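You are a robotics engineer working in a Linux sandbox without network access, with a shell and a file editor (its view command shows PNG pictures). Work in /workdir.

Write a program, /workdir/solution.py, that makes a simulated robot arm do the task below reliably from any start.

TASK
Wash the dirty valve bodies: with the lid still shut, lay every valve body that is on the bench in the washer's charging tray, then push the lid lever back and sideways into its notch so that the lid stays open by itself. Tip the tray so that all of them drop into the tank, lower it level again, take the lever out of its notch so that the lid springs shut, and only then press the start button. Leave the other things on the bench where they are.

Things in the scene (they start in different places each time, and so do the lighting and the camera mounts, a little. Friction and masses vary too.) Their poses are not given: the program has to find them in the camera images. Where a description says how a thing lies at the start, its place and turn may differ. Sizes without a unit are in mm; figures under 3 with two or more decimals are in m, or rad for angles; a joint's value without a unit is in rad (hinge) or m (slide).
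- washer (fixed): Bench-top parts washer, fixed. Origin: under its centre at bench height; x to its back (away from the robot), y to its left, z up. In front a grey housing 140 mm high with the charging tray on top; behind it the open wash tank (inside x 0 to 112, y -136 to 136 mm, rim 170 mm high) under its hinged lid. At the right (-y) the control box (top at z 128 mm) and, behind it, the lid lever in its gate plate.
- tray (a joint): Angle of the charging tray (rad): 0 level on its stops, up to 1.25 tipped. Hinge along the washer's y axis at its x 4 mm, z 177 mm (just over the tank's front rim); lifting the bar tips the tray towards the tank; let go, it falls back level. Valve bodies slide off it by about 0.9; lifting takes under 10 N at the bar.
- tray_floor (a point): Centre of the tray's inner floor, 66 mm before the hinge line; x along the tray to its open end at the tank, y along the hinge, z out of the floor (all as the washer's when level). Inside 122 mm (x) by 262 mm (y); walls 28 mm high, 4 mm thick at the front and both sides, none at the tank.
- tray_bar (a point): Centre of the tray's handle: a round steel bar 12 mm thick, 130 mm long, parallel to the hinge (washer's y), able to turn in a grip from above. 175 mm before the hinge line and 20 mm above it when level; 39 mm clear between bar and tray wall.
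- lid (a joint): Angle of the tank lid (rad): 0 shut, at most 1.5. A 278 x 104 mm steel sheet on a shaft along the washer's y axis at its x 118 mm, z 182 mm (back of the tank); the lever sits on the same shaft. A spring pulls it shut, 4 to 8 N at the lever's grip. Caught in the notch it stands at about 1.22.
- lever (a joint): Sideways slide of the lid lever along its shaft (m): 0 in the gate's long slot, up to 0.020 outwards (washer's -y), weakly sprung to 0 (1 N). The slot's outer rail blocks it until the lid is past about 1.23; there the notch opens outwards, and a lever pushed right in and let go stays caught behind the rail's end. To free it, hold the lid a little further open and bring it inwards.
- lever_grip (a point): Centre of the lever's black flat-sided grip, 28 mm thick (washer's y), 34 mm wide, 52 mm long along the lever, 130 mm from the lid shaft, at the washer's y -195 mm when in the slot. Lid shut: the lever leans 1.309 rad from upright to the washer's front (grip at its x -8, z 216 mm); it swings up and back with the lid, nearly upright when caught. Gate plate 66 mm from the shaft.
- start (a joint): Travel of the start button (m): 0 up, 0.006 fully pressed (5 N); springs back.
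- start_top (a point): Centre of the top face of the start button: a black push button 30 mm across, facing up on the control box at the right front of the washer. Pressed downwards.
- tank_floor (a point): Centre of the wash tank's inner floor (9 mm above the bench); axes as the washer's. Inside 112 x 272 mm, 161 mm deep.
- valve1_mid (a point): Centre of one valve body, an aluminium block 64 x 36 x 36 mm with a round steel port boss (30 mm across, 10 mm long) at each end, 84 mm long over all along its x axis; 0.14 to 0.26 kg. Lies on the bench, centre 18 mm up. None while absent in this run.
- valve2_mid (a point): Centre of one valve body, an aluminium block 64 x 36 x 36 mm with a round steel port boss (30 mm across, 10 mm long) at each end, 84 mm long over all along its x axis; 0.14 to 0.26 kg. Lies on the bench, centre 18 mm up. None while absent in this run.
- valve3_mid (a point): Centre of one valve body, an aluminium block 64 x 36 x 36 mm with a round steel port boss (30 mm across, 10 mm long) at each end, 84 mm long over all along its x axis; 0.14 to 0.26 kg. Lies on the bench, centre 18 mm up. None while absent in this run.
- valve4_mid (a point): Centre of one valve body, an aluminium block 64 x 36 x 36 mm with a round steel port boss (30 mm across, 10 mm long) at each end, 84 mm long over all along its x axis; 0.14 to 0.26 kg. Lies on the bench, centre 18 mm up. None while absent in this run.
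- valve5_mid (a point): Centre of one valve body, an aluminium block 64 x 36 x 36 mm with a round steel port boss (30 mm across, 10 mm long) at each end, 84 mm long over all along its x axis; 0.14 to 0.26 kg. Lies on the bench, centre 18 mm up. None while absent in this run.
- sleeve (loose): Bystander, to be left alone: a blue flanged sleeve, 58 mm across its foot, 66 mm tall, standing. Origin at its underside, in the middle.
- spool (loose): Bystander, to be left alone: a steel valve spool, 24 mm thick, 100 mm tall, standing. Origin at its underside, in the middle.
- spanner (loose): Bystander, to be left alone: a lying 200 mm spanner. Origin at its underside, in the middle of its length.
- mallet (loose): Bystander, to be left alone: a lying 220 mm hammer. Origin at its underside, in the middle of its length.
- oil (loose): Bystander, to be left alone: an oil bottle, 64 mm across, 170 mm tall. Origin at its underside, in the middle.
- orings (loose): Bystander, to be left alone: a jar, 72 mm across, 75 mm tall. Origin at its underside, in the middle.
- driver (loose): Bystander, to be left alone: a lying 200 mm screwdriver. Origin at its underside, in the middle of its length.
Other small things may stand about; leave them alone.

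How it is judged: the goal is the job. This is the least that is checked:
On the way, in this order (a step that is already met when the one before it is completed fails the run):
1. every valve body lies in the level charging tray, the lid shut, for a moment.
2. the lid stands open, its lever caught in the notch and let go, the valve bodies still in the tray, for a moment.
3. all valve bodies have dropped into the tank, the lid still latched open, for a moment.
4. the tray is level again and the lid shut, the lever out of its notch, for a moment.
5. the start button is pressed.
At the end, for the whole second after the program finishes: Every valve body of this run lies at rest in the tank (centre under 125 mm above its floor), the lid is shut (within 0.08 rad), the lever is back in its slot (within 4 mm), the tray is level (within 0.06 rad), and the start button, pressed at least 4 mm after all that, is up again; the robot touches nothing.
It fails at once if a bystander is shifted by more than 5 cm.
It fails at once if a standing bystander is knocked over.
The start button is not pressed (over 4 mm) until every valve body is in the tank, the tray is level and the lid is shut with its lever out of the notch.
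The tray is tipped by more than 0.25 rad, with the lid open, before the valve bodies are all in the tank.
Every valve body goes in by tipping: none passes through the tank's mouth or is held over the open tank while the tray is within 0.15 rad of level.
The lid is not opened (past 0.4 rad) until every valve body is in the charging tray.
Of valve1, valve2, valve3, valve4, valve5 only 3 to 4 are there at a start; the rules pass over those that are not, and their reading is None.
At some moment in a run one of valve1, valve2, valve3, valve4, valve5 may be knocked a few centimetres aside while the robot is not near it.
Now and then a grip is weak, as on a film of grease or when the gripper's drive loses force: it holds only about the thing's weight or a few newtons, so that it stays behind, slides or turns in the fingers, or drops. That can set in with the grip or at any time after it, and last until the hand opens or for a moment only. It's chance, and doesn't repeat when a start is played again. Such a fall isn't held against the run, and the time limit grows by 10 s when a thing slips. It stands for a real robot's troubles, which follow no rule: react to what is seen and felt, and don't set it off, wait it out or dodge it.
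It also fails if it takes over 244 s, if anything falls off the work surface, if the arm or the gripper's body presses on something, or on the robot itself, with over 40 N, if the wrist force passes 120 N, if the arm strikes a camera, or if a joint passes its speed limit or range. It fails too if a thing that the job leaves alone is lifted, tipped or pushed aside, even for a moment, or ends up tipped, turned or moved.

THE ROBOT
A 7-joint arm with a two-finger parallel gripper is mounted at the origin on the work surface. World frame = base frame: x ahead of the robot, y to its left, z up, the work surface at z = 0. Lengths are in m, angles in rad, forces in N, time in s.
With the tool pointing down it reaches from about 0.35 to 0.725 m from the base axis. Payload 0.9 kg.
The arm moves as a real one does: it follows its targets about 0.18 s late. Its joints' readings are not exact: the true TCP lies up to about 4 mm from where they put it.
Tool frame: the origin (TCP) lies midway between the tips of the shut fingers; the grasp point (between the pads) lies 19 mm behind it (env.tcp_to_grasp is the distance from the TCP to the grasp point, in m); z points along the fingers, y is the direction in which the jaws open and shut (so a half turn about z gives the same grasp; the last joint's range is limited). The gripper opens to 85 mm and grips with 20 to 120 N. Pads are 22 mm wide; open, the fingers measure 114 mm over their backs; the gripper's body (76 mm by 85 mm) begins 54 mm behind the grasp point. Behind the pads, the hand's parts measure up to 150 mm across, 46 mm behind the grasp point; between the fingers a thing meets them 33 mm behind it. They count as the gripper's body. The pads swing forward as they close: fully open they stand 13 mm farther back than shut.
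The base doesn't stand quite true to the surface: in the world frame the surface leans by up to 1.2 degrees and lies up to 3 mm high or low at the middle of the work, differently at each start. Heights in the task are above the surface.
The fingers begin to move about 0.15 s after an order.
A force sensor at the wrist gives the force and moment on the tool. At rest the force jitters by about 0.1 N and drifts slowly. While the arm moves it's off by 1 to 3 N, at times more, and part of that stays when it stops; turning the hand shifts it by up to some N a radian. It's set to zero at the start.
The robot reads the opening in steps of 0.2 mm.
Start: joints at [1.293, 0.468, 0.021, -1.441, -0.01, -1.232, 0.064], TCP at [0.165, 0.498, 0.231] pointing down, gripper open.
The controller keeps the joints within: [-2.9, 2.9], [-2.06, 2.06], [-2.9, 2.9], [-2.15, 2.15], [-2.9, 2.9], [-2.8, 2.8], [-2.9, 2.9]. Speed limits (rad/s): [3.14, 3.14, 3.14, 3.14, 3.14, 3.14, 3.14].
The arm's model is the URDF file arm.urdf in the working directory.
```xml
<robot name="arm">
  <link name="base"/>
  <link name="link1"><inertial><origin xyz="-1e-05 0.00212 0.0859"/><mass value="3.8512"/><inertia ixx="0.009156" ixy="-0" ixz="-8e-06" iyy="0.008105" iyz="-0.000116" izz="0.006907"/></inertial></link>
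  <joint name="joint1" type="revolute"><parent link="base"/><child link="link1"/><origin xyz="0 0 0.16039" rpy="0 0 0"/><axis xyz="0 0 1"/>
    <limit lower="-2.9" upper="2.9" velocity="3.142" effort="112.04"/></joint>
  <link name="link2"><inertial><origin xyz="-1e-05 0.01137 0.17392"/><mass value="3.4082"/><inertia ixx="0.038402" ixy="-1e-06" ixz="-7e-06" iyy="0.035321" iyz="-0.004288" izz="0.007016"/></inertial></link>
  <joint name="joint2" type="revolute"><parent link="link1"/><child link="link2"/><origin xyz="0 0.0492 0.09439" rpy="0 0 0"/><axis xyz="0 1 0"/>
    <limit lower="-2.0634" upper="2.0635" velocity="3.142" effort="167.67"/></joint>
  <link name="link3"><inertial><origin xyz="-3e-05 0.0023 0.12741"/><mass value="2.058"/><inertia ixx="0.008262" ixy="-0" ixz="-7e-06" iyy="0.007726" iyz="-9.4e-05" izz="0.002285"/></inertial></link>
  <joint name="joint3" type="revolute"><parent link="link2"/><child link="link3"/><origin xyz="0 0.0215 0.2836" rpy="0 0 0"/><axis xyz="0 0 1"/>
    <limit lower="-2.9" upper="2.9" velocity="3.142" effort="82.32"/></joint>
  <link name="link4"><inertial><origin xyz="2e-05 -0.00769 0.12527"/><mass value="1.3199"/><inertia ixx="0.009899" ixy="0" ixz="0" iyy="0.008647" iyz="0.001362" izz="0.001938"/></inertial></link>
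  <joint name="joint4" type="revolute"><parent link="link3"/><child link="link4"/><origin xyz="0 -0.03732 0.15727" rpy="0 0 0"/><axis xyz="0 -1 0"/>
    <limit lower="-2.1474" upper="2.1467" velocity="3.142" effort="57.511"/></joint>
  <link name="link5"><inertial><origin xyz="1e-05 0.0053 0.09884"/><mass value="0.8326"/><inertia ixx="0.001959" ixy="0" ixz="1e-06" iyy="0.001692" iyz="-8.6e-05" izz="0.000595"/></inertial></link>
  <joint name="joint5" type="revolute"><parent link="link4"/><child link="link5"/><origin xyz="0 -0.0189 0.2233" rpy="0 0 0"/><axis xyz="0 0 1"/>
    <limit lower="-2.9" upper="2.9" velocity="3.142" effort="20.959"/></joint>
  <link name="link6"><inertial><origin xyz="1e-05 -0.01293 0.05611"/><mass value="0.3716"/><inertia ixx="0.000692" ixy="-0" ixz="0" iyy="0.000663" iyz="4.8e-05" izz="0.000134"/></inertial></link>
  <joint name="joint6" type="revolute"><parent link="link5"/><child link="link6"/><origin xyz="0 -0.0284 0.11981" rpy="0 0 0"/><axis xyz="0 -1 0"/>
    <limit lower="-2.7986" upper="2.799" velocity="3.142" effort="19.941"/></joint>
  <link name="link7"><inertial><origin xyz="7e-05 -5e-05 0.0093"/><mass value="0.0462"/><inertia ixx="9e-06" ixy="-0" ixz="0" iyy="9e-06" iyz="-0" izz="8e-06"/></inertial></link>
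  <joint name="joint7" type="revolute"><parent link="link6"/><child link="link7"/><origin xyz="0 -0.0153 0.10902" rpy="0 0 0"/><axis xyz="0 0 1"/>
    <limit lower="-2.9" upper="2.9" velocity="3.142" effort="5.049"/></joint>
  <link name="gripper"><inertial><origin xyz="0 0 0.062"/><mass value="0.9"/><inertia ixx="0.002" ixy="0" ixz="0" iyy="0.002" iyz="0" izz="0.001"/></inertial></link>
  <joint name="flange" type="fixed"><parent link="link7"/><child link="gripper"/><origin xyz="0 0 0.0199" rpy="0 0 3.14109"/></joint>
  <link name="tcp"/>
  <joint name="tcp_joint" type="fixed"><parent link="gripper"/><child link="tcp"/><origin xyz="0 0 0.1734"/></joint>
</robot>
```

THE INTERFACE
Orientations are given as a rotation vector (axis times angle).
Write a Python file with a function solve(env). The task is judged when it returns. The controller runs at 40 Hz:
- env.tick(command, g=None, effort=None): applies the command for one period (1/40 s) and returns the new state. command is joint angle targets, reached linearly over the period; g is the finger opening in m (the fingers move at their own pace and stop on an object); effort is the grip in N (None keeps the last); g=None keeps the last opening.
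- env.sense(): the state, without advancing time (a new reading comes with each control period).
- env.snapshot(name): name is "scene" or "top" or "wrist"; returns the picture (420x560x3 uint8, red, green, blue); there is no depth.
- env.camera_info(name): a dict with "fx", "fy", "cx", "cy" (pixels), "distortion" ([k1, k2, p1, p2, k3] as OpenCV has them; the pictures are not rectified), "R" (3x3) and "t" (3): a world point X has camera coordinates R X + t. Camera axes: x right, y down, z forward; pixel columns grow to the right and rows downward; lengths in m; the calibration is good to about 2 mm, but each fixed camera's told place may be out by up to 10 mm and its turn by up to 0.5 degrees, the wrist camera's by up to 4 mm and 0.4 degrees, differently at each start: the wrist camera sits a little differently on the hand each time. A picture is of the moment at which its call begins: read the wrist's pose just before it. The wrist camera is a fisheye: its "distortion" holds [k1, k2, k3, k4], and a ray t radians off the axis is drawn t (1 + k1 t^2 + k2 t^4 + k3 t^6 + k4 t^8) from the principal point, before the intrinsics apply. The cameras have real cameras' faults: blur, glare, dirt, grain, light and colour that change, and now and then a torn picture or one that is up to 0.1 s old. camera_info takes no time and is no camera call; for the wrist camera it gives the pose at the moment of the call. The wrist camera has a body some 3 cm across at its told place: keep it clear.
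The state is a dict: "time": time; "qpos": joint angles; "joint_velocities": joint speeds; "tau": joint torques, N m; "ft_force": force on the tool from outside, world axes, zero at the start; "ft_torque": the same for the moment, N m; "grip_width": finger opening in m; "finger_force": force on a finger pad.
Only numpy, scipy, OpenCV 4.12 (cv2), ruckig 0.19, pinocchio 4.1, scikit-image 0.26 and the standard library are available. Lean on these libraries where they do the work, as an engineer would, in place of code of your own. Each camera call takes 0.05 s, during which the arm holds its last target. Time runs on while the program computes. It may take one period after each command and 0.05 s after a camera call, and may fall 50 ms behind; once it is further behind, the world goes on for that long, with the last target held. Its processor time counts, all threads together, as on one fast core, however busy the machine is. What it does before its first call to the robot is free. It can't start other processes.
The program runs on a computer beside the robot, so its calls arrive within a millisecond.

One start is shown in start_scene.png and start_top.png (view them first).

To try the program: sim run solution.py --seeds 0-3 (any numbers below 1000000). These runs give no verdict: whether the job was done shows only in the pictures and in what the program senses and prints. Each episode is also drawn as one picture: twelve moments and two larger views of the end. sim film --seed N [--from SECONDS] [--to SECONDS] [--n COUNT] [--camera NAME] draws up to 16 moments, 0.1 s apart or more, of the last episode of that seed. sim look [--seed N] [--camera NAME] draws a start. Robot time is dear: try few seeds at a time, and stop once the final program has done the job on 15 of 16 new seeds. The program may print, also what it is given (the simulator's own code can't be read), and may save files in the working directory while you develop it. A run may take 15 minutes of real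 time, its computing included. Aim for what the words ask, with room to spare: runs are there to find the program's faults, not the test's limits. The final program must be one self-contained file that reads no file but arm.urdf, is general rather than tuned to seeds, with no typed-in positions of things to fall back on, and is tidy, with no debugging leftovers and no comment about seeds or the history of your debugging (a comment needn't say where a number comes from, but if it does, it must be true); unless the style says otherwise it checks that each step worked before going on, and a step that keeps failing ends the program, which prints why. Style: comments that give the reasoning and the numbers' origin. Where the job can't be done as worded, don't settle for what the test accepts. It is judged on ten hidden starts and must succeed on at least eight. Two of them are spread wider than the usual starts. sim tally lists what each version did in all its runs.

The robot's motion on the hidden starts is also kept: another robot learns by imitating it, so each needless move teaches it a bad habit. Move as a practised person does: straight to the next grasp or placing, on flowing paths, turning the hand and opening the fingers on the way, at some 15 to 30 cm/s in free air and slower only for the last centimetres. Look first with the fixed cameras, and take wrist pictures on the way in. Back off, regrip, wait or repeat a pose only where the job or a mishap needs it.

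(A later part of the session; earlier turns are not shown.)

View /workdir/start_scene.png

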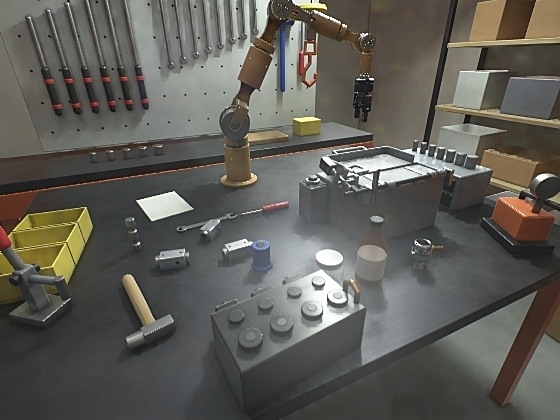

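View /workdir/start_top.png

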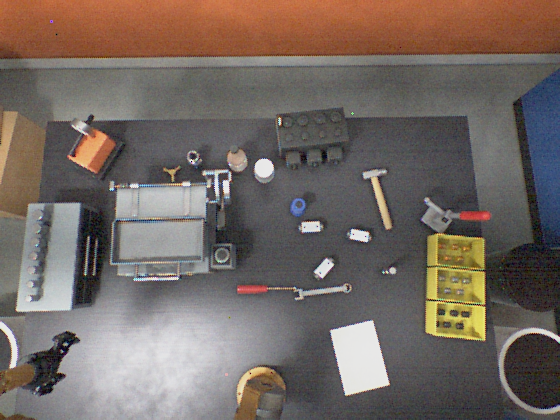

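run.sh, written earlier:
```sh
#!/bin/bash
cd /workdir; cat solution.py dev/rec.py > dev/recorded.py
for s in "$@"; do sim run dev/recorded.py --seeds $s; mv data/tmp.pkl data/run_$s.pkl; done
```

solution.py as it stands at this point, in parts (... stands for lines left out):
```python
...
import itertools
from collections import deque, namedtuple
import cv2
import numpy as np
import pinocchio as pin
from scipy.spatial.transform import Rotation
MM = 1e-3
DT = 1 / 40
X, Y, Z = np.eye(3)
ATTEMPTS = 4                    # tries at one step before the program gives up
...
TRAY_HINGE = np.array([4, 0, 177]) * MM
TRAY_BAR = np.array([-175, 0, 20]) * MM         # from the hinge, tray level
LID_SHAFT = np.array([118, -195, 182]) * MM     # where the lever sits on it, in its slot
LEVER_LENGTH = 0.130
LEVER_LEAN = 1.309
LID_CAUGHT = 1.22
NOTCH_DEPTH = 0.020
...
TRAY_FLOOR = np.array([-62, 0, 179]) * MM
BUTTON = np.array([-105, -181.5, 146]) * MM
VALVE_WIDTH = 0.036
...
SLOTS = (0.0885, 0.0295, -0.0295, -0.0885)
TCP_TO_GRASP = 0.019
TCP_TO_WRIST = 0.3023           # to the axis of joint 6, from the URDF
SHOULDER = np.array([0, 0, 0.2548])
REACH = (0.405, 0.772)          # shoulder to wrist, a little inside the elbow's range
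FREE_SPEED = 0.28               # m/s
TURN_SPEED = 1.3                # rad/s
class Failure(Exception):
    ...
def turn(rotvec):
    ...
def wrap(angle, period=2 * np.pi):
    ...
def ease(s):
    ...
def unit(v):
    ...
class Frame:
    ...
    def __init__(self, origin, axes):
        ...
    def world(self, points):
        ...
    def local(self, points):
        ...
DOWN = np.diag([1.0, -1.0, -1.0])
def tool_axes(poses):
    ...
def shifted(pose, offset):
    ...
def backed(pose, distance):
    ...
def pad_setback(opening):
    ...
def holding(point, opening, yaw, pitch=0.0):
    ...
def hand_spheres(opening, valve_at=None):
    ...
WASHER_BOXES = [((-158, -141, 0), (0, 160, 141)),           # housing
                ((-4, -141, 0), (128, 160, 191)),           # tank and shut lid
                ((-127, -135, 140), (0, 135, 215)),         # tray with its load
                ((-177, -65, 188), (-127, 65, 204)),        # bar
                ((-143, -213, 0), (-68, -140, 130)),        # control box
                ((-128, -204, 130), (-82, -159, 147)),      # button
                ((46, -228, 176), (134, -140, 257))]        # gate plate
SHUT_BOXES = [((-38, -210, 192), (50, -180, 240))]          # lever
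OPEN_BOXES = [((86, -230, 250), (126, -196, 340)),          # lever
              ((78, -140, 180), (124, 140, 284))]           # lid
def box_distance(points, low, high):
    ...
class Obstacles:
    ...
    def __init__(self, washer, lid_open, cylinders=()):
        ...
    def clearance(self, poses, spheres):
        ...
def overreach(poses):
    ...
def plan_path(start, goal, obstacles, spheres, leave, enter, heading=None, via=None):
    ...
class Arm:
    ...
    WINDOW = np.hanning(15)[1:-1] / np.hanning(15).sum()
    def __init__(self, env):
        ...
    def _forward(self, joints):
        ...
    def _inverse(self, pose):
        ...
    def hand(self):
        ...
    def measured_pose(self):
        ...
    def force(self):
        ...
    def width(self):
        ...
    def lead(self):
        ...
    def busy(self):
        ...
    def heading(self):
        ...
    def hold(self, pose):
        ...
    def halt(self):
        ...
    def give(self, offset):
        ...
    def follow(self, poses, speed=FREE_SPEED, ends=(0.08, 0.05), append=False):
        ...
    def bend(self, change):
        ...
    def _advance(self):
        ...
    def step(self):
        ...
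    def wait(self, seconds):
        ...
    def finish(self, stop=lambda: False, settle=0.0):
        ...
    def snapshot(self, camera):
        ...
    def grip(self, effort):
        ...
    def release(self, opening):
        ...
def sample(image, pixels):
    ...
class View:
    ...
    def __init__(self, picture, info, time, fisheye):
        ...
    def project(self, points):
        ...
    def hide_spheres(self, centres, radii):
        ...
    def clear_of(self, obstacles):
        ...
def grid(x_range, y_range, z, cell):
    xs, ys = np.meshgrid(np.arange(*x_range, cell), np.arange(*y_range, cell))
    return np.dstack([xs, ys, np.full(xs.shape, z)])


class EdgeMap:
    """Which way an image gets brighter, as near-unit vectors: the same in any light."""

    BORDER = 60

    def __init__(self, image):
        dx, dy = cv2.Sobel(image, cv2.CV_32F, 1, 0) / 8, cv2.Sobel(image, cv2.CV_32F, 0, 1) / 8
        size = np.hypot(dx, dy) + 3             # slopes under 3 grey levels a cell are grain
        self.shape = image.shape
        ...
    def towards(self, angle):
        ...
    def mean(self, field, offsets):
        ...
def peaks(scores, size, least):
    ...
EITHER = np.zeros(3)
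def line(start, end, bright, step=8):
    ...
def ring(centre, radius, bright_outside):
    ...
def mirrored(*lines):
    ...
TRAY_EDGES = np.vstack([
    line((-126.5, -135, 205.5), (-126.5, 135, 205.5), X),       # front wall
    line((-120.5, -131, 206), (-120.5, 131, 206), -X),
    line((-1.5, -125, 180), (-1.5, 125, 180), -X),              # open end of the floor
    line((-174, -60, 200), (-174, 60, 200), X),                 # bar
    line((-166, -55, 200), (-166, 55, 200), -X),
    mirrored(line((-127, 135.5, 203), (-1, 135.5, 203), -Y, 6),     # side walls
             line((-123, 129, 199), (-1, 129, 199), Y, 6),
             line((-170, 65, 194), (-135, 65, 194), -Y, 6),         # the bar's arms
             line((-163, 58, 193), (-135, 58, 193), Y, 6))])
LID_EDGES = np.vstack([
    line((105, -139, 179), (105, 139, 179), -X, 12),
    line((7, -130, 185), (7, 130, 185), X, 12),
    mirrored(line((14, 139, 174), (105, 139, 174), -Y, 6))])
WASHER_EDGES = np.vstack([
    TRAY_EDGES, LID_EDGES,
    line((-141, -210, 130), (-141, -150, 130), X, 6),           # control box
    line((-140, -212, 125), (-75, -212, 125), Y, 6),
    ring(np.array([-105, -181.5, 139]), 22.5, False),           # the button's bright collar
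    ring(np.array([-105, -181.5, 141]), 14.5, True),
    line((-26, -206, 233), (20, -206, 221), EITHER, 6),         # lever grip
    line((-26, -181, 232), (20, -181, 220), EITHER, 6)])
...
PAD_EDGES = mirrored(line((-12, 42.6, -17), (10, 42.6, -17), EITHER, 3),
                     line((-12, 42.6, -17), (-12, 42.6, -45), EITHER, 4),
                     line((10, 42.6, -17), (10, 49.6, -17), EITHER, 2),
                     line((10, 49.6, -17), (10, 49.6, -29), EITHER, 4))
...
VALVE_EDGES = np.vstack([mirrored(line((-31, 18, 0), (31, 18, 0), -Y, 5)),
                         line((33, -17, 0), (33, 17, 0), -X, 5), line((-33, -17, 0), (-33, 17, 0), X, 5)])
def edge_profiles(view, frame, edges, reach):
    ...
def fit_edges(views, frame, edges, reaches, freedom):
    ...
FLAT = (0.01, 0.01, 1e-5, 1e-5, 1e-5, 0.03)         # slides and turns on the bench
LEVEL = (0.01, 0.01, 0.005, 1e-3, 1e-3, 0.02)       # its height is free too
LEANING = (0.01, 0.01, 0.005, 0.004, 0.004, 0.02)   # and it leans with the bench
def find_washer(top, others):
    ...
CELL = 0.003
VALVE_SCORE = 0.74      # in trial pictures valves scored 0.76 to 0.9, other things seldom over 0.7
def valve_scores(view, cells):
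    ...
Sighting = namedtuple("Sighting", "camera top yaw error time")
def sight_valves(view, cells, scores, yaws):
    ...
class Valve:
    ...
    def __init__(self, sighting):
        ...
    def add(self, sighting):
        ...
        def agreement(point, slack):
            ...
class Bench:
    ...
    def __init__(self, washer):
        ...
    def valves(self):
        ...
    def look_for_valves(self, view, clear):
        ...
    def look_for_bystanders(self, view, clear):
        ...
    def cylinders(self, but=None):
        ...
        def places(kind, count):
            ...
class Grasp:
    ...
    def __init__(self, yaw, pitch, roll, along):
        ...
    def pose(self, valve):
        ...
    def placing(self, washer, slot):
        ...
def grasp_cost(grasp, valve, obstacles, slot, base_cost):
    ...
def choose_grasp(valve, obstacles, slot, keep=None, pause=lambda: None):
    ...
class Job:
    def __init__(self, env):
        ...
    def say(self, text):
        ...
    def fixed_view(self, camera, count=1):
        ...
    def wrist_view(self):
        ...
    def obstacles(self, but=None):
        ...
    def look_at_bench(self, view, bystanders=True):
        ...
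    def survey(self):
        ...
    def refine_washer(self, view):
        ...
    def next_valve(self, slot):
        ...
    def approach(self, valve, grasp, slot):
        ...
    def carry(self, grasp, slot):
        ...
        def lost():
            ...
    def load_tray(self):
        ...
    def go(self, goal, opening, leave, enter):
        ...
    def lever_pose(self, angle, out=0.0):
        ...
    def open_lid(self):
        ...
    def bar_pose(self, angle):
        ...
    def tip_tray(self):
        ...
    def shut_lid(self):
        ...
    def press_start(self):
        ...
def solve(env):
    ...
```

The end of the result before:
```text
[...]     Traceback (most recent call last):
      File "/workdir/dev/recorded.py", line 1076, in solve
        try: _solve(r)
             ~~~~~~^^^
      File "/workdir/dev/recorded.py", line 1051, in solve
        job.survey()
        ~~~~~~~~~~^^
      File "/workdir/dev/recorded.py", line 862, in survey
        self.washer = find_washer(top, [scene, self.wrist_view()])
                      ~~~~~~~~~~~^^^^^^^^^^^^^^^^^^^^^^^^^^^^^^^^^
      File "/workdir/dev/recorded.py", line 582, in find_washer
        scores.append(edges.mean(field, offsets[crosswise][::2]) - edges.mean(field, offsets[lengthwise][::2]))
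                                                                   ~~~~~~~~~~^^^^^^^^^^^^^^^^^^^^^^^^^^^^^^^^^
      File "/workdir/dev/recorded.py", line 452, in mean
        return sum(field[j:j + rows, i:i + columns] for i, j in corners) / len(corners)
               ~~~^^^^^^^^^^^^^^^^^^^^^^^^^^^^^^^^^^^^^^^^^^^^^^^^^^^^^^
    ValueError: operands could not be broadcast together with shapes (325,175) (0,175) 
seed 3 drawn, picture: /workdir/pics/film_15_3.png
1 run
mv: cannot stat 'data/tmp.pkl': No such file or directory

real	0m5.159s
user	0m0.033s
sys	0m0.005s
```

```bash
cd /workdir; wc -l solution.py; sed -i 's/    BORDER = 60/    BORDER = 70/' solution.py; time dev/run.sh 3
```

```text
1058 solution.py
seed 3: stopped at 60.87 s: the program stopped with an error, or used up its computing time (60.87 s, 0.57 s of it while the program computed)
  peaks (forces smoothed over 0.04 s; joint_speed as a share of its limit): {'wrist_N': 58.83, 'joint_speed': 0.56}
  printed:
    Traceback (most recent call last):
      File "/workdir/dev/recorded.py", line 1079, in solve
        pickle.dump(dict(log=r.log,pics=r.pics,washer=(j.washer.origin,j.washer.axes),mount=j.mount_error,cyl=j.bench.cylinders()),open('data/tmp.pkl','wb'))
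        ~~~~~~~~~~~^^^^^^^^^^^^^^^^^^^^^^^^^^^^^^^^^^^^^^^^^^^^^^^^^^^^^^^^^^^^^^^^^^^^^^^^^^^^^^^^^^^^^^^^^^^^^^^^^^^^^^^^^^^^^^^^^^^^^^^^^^^^^^^^^^^^^^^^^^
    OSError: [Errno 27] File too large
       5.0 s  valve at [ 0.3662 -0.2816  0.0329] yaw 0.08 err 0.0010 grasp 0.11 0 0 [ 0.     0.    -0.008] gap 0.036
      10.1 s  touch True at 0.0012 width 0.03474
      13.6 s  valve at [ 0.4655 -0.0052  0.0385] yaw 1.08 err 0.0010 grasp 1.09 0 0 [ 0.     0.    -0.008] gap 0.036
      17.7 s  touch True at 0.0052 width 0.034354
      22.1 s  valve at [ 0.4379 -0.4358  0.0337] yaw 0.12 err 0.0010 grasp 0.17 0 0 [ 0.     0.    -0.008] gap 0.021
      27.4 s  touch True at 0.0006 width 0.03474
      31.1 s  valve at [ 0.6349 -0.0527  0.0371] yaw -1.53 err 0.0010 grasp -1.53 -0.4 0.1 [-0.01   0.    -0.004] gap 0.009
      35.8 s  touch True at -0.0006 width 0.035898
      36.0 s  lever [0.6, 0.1] washer [5.00791419e-01 3.29451240e-01 2.40768177e-04] [-0.00088356 -0.00249851  0.01722253] 6
      38.5 s  grip 0.027599000000000002
      41.0 s  out
      42.2 s  caught
      45.5 s  grip 0.010808
      47.8 s  tipped
      50.1 s  level
      53.7 s  grip 0.027599000000000002
      56.2 s  shut
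      59.5 s  pressed -0.0058
seed 3 drawn, picture: /workdir/pics/film_16_3.png
1 run

real	1m28.666s
user	0m0.024s
sys	0m0.013s
```

View /workdir/pics/film_16_3.png

```bash
cd /workdir; ls -la data/run_3.pkl; df -h . | tail -1; rm data/run_3.pkl
```

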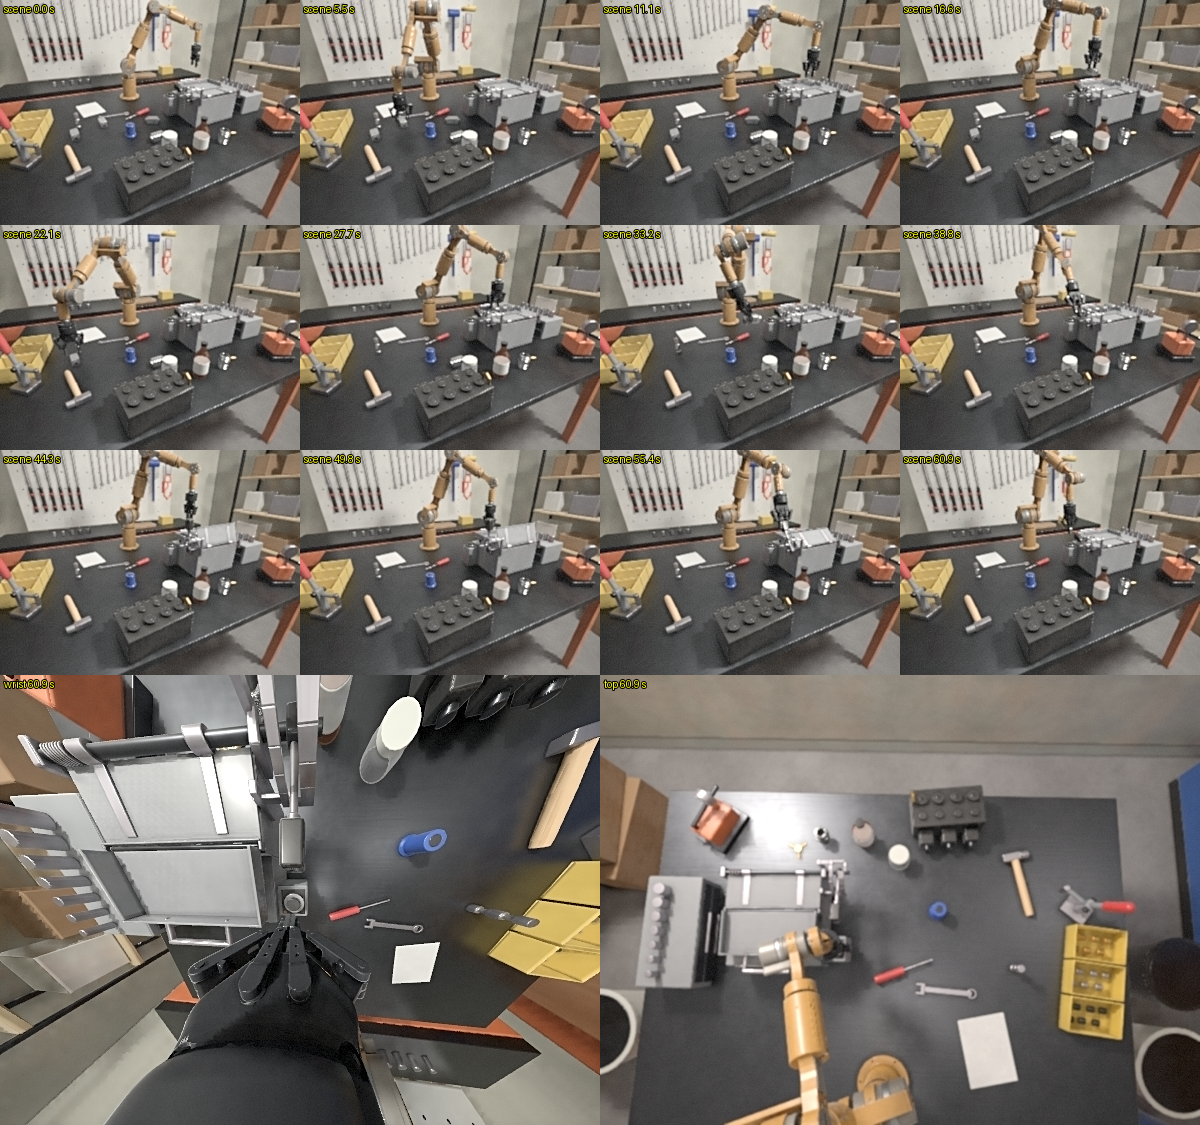

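```text
-rw-r--r-- 1 agent agent 67108864 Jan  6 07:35 data/run_3.pkl
/dev/vda        252G  2.5G   79G   3% /
```

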